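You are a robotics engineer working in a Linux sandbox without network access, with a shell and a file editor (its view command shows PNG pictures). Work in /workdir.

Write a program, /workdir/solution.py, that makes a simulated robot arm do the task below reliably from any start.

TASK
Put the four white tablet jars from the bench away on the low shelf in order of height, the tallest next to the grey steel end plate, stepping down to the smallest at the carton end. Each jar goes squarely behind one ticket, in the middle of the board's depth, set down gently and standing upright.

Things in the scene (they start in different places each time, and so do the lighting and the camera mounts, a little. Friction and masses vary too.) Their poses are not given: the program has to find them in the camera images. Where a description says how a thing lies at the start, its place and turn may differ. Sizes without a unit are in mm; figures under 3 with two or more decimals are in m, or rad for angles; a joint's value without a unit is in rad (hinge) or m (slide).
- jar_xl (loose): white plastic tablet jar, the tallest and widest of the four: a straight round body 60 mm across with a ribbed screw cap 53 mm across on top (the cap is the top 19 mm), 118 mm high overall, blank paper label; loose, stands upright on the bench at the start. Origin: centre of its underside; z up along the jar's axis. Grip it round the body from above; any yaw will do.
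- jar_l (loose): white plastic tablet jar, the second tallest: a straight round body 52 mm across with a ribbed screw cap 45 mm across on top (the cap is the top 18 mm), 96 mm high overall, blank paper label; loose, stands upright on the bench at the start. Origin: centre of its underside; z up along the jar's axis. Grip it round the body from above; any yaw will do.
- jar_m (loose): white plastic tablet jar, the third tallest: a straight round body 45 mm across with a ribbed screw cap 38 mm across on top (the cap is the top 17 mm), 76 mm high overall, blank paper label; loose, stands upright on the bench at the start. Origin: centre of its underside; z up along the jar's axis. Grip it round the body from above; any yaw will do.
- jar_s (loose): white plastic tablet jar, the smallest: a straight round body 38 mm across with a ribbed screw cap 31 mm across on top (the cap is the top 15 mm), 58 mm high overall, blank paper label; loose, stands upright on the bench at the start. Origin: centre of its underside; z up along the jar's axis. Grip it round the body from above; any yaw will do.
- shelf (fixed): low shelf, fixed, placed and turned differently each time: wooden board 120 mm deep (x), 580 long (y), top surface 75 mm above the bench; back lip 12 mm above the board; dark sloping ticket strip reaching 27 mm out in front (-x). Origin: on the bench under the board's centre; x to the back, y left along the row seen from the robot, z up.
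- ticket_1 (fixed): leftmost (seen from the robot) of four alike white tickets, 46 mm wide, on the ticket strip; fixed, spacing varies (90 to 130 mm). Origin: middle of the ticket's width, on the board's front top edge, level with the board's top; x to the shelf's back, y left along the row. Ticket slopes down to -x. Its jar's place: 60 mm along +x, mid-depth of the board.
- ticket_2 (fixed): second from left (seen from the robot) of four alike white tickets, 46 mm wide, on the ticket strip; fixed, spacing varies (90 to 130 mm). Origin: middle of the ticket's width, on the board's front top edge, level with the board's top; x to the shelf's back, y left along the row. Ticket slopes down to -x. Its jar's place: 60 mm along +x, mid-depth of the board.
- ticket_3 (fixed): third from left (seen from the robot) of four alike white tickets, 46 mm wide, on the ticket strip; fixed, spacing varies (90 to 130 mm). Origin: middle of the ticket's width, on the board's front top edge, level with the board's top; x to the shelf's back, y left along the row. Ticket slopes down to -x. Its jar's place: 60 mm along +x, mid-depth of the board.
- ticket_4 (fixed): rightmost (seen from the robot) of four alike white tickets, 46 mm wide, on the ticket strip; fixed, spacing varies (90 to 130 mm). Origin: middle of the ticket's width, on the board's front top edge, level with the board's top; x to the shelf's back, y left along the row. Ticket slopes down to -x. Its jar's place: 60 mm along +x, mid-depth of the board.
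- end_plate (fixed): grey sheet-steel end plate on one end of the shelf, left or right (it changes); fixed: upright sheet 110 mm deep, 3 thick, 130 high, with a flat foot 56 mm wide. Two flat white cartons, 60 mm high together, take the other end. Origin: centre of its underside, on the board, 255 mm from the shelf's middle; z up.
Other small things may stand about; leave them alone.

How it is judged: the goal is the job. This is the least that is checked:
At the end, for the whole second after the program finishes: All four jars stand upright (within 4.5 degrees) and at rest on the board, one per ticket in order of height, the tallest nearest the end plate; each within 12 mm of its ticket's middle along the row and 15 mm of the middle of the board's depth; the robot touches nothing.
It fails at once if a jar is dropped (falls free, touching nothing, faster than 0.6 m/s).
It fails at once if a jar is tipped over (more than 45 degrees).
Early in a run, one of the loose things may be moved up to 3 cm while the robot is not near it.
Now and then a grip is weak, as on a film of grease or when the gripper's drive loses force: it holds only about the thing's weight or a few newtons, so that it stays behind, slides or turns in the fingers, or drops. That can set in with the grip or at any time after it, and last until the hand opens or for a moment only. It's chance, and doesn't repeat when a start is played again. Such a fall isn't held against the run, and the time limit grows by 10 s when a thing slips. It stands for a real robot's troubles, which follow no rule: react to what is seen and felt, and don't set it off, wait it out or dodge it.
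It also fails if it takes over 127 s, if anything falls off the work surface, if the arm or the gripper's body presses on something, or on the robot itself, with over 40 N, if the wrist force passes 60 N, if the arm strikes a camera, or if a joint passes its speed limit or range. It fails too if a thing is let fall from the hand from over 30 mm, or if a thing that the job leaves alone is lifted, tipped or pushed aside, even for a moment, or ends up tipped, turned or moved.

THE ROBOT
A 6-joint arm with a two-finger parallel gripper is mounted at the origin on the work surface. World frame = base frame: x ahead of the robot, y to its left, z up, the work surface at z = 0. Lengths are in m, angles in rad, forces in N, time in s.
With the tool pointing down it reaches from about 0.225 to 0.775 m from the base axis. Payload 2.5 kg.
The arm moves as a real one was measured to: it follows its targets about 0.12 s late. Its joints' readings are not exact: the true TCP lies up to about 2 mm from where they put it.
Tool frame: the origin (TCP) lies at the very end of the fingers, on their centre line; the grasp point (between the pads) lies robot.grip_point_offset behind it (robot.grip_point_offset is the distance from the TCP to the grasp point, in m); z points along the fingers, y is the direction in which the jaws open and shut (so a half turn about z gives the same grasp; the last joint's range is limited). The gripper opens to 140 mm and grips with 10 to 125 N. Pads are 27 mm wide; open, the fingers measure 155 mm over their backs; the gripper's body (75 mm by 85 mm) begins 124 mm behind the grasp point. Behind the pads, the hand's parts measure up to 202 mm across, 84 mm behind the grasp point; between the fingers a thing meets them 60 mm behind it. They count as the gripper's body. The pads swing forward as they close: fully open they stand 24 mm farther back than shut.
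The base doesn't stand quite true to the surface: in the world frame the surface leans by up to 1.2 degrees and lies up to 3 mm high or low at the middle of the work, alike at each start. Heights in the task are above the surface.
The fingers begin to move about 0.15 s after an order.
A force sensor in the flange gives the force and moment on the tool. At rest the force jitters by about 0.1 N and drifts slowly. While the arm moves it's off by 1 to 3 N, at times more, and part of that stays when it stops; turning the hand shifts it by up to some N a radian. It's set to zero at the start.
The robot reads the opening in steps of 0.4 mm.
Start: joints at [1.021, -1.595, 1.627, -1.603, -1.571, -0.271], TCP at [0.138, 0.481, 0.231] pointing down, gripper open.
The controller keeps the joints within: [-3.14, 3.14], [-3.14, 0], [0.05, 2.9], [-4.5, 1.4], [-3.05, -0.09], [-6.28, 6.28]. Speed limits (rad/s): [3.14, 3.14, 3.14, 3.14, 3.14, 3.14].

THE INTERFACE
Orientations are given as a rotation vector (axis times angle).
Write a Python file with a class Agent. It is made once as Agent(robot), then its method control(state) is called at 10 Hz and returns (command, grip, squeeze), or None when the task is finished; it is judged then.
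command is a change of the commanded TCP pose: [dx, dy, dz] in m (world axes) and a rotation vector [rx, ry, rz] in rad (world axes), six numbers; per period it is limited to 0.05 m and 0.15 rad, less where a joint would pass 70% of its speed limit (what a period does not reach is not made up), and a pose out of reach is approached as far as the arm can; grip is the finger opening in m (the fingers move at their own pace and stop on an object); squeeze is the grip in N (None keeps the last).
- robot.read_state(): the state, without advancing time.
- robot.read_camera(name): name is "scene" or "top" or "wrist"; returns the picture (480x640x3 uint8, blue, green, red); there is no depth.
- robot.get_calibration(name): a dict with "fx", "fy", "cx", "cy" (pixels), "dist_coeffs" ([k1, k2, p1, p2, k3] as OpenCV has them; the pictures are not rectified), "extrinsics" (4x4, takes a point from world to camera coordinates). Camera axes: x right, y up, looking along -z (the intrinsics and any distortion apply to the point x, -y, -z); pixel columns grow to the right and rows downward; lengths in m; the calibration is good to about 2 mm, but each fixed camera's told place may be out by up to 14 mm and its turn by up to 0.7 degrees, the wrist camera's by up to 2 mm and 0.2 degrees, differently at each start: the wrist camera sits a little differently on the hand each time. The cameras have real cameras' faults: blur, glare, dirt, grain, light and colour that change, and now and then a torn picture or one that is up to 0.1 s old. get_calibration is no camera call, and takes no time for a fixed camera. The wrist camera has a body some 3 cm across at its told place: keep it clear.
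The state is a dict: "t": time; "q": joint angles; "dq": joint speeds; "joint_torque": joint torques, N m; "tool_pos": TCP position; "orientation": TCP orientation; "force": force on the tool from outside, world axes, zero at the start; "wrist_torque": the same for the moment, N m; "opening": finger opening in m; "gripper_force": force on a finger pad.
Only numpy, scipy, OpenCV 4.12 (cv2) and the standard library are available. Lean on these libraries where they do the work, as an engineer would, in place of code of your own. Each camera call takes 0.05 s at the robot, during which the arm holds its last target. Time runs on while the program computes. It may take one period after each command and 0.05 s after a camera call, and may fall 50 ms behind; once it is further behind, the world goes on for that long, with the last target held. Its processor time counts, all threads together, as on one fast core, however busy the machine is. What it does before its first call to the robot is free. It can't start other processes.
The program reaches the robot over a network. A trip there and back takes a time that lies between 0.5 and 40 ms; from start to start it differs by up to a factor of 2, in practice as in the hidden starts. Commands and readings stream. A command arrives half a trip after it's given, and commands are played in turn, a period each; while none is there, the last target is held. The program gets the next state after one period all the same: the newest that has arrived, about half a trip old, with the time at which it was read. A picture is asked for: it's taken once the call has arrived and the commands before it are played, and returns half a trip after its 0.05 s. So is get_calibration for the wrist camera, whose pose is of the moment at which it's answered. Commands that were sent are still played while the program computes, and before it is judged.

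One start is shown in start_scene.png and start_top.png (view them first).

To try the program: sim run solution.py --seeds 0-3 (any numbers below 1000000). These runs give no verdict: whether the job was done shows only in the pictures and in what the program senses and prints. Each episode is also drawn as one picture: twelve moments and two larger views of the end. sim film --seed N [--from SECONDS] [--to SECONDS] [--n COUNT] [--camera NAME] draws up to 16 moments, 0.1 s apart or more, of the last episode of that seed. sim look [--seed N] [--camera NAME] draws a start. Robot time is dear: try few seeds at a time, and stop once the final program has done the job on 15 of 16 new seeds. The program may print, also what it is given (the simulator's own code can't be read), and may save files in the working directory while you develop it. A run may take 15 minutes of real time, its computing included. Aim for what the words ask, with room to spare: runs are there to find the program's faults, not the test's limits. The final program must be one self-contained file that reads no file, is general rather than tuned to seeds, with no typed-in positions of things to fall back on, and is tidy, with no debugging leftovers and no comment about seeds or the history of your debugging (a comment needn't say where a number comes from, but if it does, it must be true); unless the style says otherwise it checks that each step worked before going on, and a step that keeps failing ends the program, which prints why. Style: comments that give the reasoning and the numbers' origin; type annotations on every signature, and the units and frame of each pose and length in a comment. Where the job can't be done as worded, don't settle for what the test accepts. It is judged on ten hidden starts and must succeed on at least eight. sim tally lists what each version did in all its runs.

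View /workdir/start_scene.png

View /workdir/start_top.png

```bash
cd /workdir; ls -la; sim --help; sim run --help; sim look --help; sim film --help; nproc; python3 -V
```

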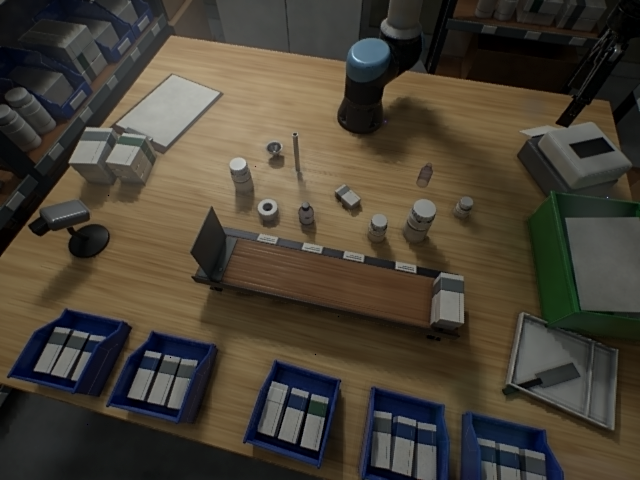

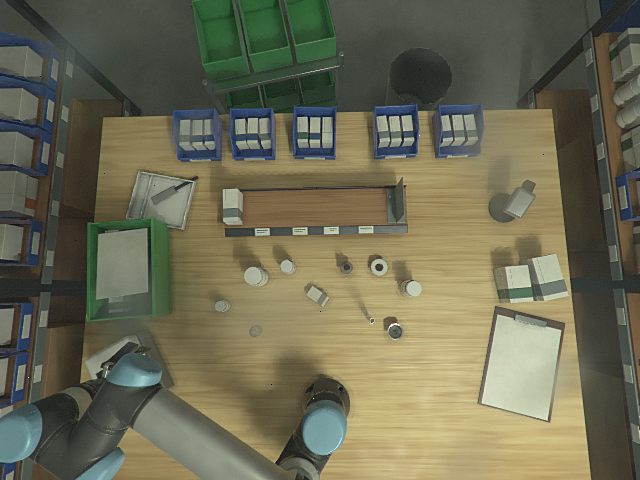

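```text
total 848
drwxr-xr-x  3 agent agent   4096 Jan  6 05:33 .
drwxr-xr-x 23 root  root    4096 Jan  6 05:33 ..
drwxr-xr-x  2 agent agent   4096 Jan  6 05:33 pics
-rw-r--r--  1 agent agent 384920 Jan  1  1970 start_scene.png
-rw-r--r--  1 agent agent 469091 Jan  1  1970 start_top.png
usage: sim [-h] {run,look,film,tally} ...

positional arguments:
  {run,look,film,tally}

options:
  -h, --help            show this help message and exit
usage: sim run [-h] [--seeds SEEDS] [--film] program

positional arguments:
  program

options:
  -h, --help     show this help message and exit
  --seeds SEEDS
  --film
usage: sim look [-h] [--seed SEED] [--camera CAMERA]

options:
  -h, --help       show this help message and exit
  --seed SEED
  --camera CAMERA
usage: sim film [-h] [--seed SEED] [--from START] [--to STOP] [--n N]
                [--camera CAMERA]

options:
  -h, --help       show this help message and exit
  --seed SEED
  --from START
  --to STOP
  --n N
  --camera CAMERA
4
Python 3.13.15
```

```bash
cd /workdir; ls pics; for s in 1 2 3; do sim look --seed $s --camera top;  done; sim look --seed 1 --camera wrist; sim look --seed 1; ls pics; python3 -c "import cv2,scipy,numpy;print(cv2.__version__,scipy.__version__,numpy.__version__)"; pip list 2>/dev/null
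```

```text
picture: /workdir/pics/look_1.png
picture: /workdir/pics/look_2.png
picture: /workdir/pics/look_3.png
picture: /workdir/pics/look_4.png
picture: /workdir/pics/look_5.png
look_1.png
look_2.png
look_3.png
look_4.png
look_5.png
4.12.0 1.16.1 2.3.5
```

```bash
cd /workdir; python3 -c "
import cv2,numpy as np
I=[cv2.imread(f'pics/look_{i}.png') for i in range(1,6)]
print([i.shape for i in I])
cv2.imwrite('m.png',np.vstack([np.hstack(I[:2]),np.hstack(I[2:4])]))"
```

View /workdir/m.png

```text
[(480, 640, 3), (480, 640, 3), (480, 640, 3), (480, 640, 3), (480, 640, 3)]
```

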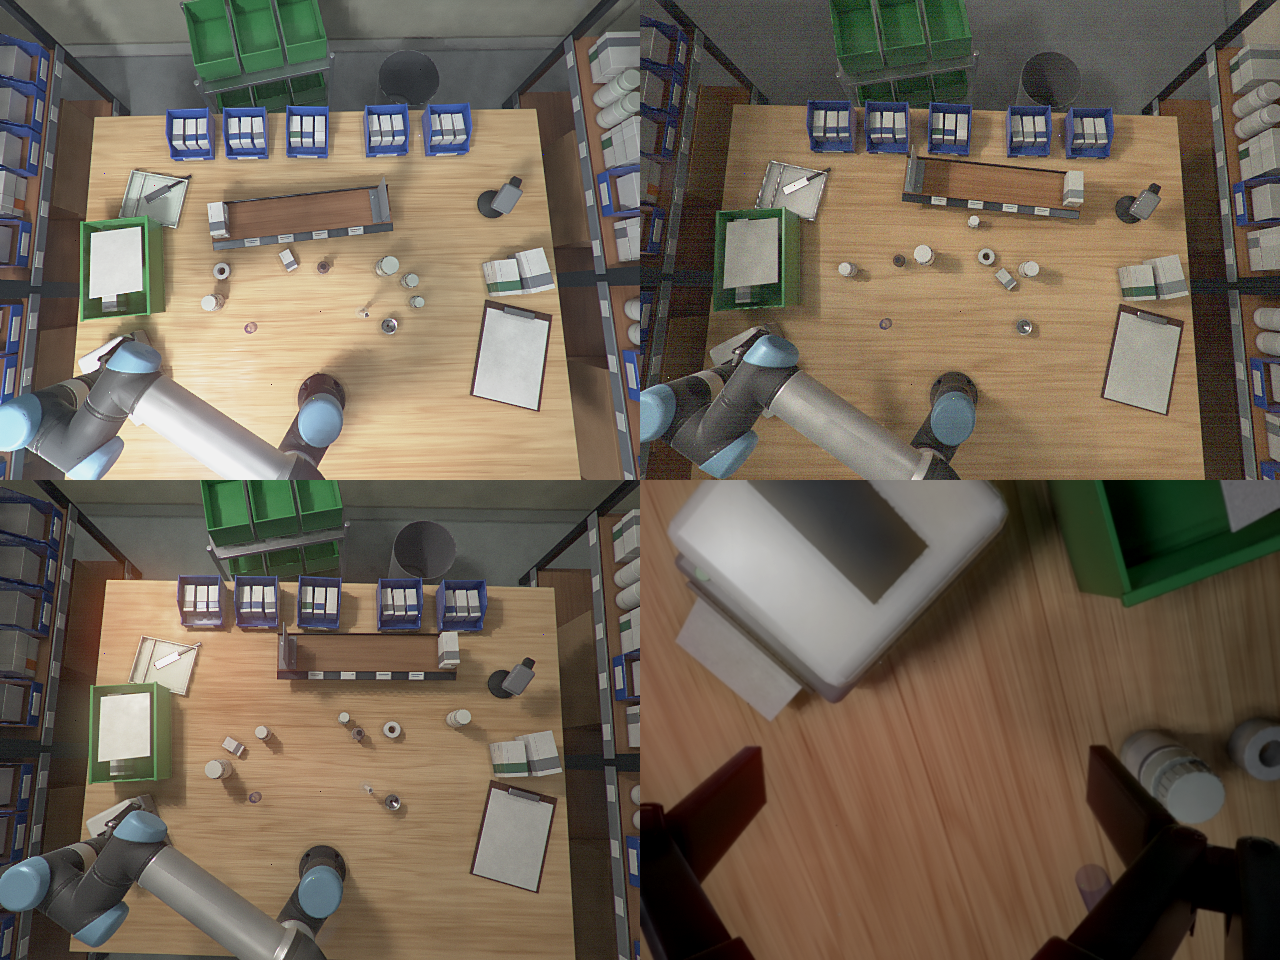

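```bash
cd /workdir; mkdir -p data; cat > probe0.py <<'E'
import numpy as np, cv2
from scipy.spatial.transform import Rotation as R
np.set_printoptions(precision=4,suppress=True)
class Agent:
    def __init__(s,r):
        s.r=r
        st=r.read_state(); print(st, r.grip_point_offset, [a for a in dir(r) if a[0]!='_'])
        for n in ['scene','top','wrist']:
            c=r.get_calibration(n); print(n,c); T=np.linalg.inv(np.array(c['extrinsics'])); print(T)
        H=np.eye(4);H[:3,:3]=R.from_rotvec(st['orientation']).as_matrix();H[:3,3]=st['tool_pos']
        print(H);print(np.linalg.inv(H)@T)
    def control(s,st): return None
E
sim run probe0.py --seeds 1
```

```text
seed 1: ran (1.32 s)
  peaks (forces smoothed over 0.04 s; joint_speed as a share of its limit): {'wrist_N': 0.02, 'joint_speed': 0.0}
  printed:
    {'t': 0.0, 'q': array([ 1.0207, -1.5945,  1.6272, -1.6035, -1.5708, -0.2713]), 'dq': array([-0.0003,  0.0005, -0.0022, -0.0005,  0.0034,  0.0021]), 'joint_torque': array([ -0.0475, -22.7227, -23.6506,  -2.6843,   0.0375,   0.0585]), 'tool_pos': array([0.1376, 0.4807, 0.2312]), 'orientation': array([2.5086, 1.8912, 0.    ]), 'force': array([0., 0., 0.]), 'wrist_torque': array([0.0045, 0.003 , 0.0017]), 'gripper_force': 0.0, 'opening': 0.139875} 0.0188 ['IKError', 'get_calibration', 'grip_point_offset', 'read_camera', 'read_state']
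    scene {'fx': 348.66666666666663, 'fy': 348.66666666666663, 'cx': 319.8333333333333, 'cy': 239.83333333333334, 'dist_coeffs': array([0., 0., 0., 0., 0.]), 'extrinsics': array([[-0.1188,  0.9928,  0.0159,  0.0525],
           [-0.8598, -0.1109,  0.4985,  0.4048],
           [ 0.4967,  0.0455,  0.8667, -1.1107],
           [ 0.    ,  0.    ,  0.    ,  1.    ]])}
    [[-0.1188 -0.8598  0.4967  0.9059]
     [ 0.9928 -0.1109  0.0455  0.0434]
     [ 0.0159  0.4985  0.8667  0.7601]
     [ 0.      0.      0.      1.    ]]
    top {'fx': 366.18, 'fy': 366.23, 'cx': 321.49, 'cy': 235.12, 'dist_coeffs': array([-0.033 ,  0.0374,  0.0003, -0.0001, -0.013 ]), 'extrinsics': array([[-0.0197, -0.9997, -0.0153,  0.017 ],
           [ 0.9887, -0.0218,  0.1482, -0.5066],
           [-0.1485, -0.0122,  0.9888, -1.1584],
           [ 0.    ,  0.    ,  0.    ,  1.    ]])}
    [[-0.0197  0.9887 -0.1485  0.3292]
     [-0.9997 -0.0218 -0.0122 -0.0082]
     [-0.0153  0.1482  0.9888  1.2208]
     [ 0.      0.      0.      1.    ]]
    wrist {'fx': 485.0, 'fy': 485.0, 'cx': 310.5, 'cy': 219.0, 'dist_coeffs': array([ 0.16, -0.22,  0.  ,  0.  ,  0.  ]), 'extrinsics': array([[ 0.9616, -0.2744, -0.0002, -0.0093],
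           [ 0.2654,  0.9305, -0.2524, -0.4495],
           [ 0.0694,  0.2427,  0.9676, -0.5887],
           [ 0.    ,  0.    ,  0.    ,  1.    ]])}
    [[ 0.9616  0.2654  0.0694  0.1691]
     [-0.2744  0.9305  0.2427  0.5586]
     [-0.0002 -0.2524  0.9676  0.4562]
     [ 0.      0.      0.      1.    ]]
    [[ 0.2752  0.9614  0.      0.1376]
     [ 0.9614 -0.2752  0.      0.4807]
     [ 0.      0.     -1.      0.2312]
     [ 0.      0.      0.      1.    ]]
    [[ 0.0009  0.9676  0.2524  0.0836]
     [ 1.     -0.0009 -0.0001  0.0089]
     [ 0.0002  0.2524 -0.9676 -0.225 ]
     [ 0.      0.      0.      1.    ]]
1 run
```

```bash
cd /workdir; cat > probe1.py <<'E'
import numpy as np, cv2, pickle
from scipy.spatial.transform import Rotation as R
np.set_printoptions(precision=4,suppress=True)
def down(yaw): return R.from_euler('z',yaw)*R.from_rotvec([np.pi,0,0])
class Agent:
    def __init__(s,r):
        s.r=r; s.st=r.read_state(); s.p=np.array(s.st['tool_pos']); s.R=R.from_rotvec(s.st['orientation']); s.g=0.14
        s.shots=[]; s.log=[]; s.gen=s.run()
    def control(s,st):
        s.st=st; s.log.append((dict(st),s.p.copy())); return next(s.gen,None)
    def move(s,p,Rn,v=0.3,w=1.0):
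        p=np.array(p);p0=s.p.copy();R0=s.R;rv=(Rn*R0.inv()).as_rotvec()
        n=int(np.ceil(10*max(0.4,1.5*np.linalg.norm(p-p0)/v,1.5*np.linalg.norm(rv)/w)))
        for i in range(1,n+1):
            u=i/n;u=u*u*(3-2*u);q=p0+(p-p0)*u;Q=R.from_rotvec(rv*u)*R0
            c=np.r_[q-s.p,(Q*s.R.inv()).as_rotvec()];s.p=q;s.R=Q
            yield c,s.g,40
        for i in range(4): yield np.zeros(6),s.g,40
    def shot(s,n):
        im=s.r.read_camera(n);c=s.r.get_calibration(n);s.shots.append((n,im,c,s.r.read_state()))
    def run(s):
        s.shot('top');s.shot('scene');s.shot('top');s.shot('scene')
        for p in [(0.38,0.22,0.32),(0.38,0,0.32),(0.38,-0.22,0.32),(0.6,-0.2,0.32),(0.6,0,0.32),(0.6,0.2,0.32)]:
            yield from s.move(p,down(0)); s.shot('wrist'); print(s.st['t'],s.st['tool_pos']-s.p,s.st['force'])
        k=int(abs(s.shots[0][2]['extrinsics'][0][3])*1e7)
        pickle.dump((s.shots,s.log),open(f'/workdir/data/s_{k}.pkl','wb'));print(k)
E
sim run probe1.py --seeds 0-3; ls data pics
```

```text
seed 0: ran (12.12 s)
  peaks (forces smoothed over 0.04 s; joint_speed as a share of its limit): {'wrist_N': 1.16, 'joint_speed': 0.25}
  printed:
    2.675 [-0.  0. -0.] [ 4.0646 -4.2858 -0.6274]
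    4.2667 [0. 0. 0.] [ 4.2064 -3.7671 -0.2005]
    5.85 [ 0.  0. -0.] [ 4.1312 -4.2521 -0.363 ]
    7.5417 [-0.  0. -0.] [ 4.2347 -4.4077 -0.2976]
    9.1333 [-0. -0.  0.] [ 3.6929 -5.0332 -0.09  ]
    10.725 [ 0. -0.  0.] [ 3.9464 -4.7756 -0.2073]
    109720
seed 1: ran (12.18 s)
  peaks (forces smoothed over 0.04 s; joint_speed as a share of its limit): {'wrist_N': 1.16, 'joint_speed': 0.23}
  printed:
    2.6583 [ 0.  0. -0.] [-4.5002  0.8027 -0.3428]
    4.35 [-0.  0. -0.] [-4.3511  0.9382 -0.1757]
    5.9333 [-0.  0. -0.] [-4.195   0.3068  0.0648]
    7.6167 [-0. -0. -0.] [-4.9192  0.4325 -0.0507]
    9.2 [-0. -0. -0.] [-4.0028 -0.0669 -0.2858]
    10.7833 [-0. -0. -0.] [-3.7869  0.3457 -0.3878]
    170275
seed 2: ran (12.25 s)
  peaks (forces smoothed over 0.04 s; joint_speed as a share of its limit): {'wrist_N': 1.16, 'joint_speed': 0.25}
  printed:
    2.7 [ 0.  0. -0.] [-1.5946 -0.8396 -0.3763]
    4.3 [0. 0. 0.] [-1.0447 -1.0675  0.392 ]
    5.9083 [0. 0. 0.] [-1.1854 -0.7203  0.4821]
    7.6167 [-0. -0. -0.] [-1.6769 -0.797  -0.2019]
    9.225 [0. 0. 0.] [-1.1747 -1.298  -0.3582]
    10.8333 [ 0. -0. -0.] [-1.0296 -1.1526 -0.0428]
    227651
seed 3: ran (12.17 s)
  peaks (forces smoothed over 0.04 s; joint_speed as a share of its limit): {'wrist_N': 1.16, 'joint_speed': 0.25}
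  printed:
    2.675 [ 0. -0.  0.] [ 0.0071 -1.3762 -0.9174]
    4.2667 [0. 0. 0.] [ 0.1436 -0.9299 -0.3192]
    5.8667 [ 0. -0. -0.] [ 0.7082 -1.1708 -0.4883]
    7.5667 [-0. -0. -0.] [-0.5168 -1.6328 -1.1654]
    9.1667 [ 0. -0.  0.] [ 0.2058 -1.5416 -0.7143]
    10.7667 [ 0. -0. -0.] [ 0.2366 -1.7081 -0.7539]
    83334
seed 0 drawn, picture: /workdir/pics/film_5_0.png
seed 1 drawn, picture: /workdir/pics/film_5_1.png
seed 2 drawn, picture: /workdir/pics/film_5_2.png
seed 3 drawn, picture: /workdir/pics/film_5_3.png
4 run
data:
s_109720.pkl
s_170275.pkl
s_227651.pkl
s_83334.pkl

pics:
film_5_0.png
film_5_1.png
film_5_2.png
film_5_3.png
look_1.png
look_2.png
look_3.png
look_4.png
look_5.png
```

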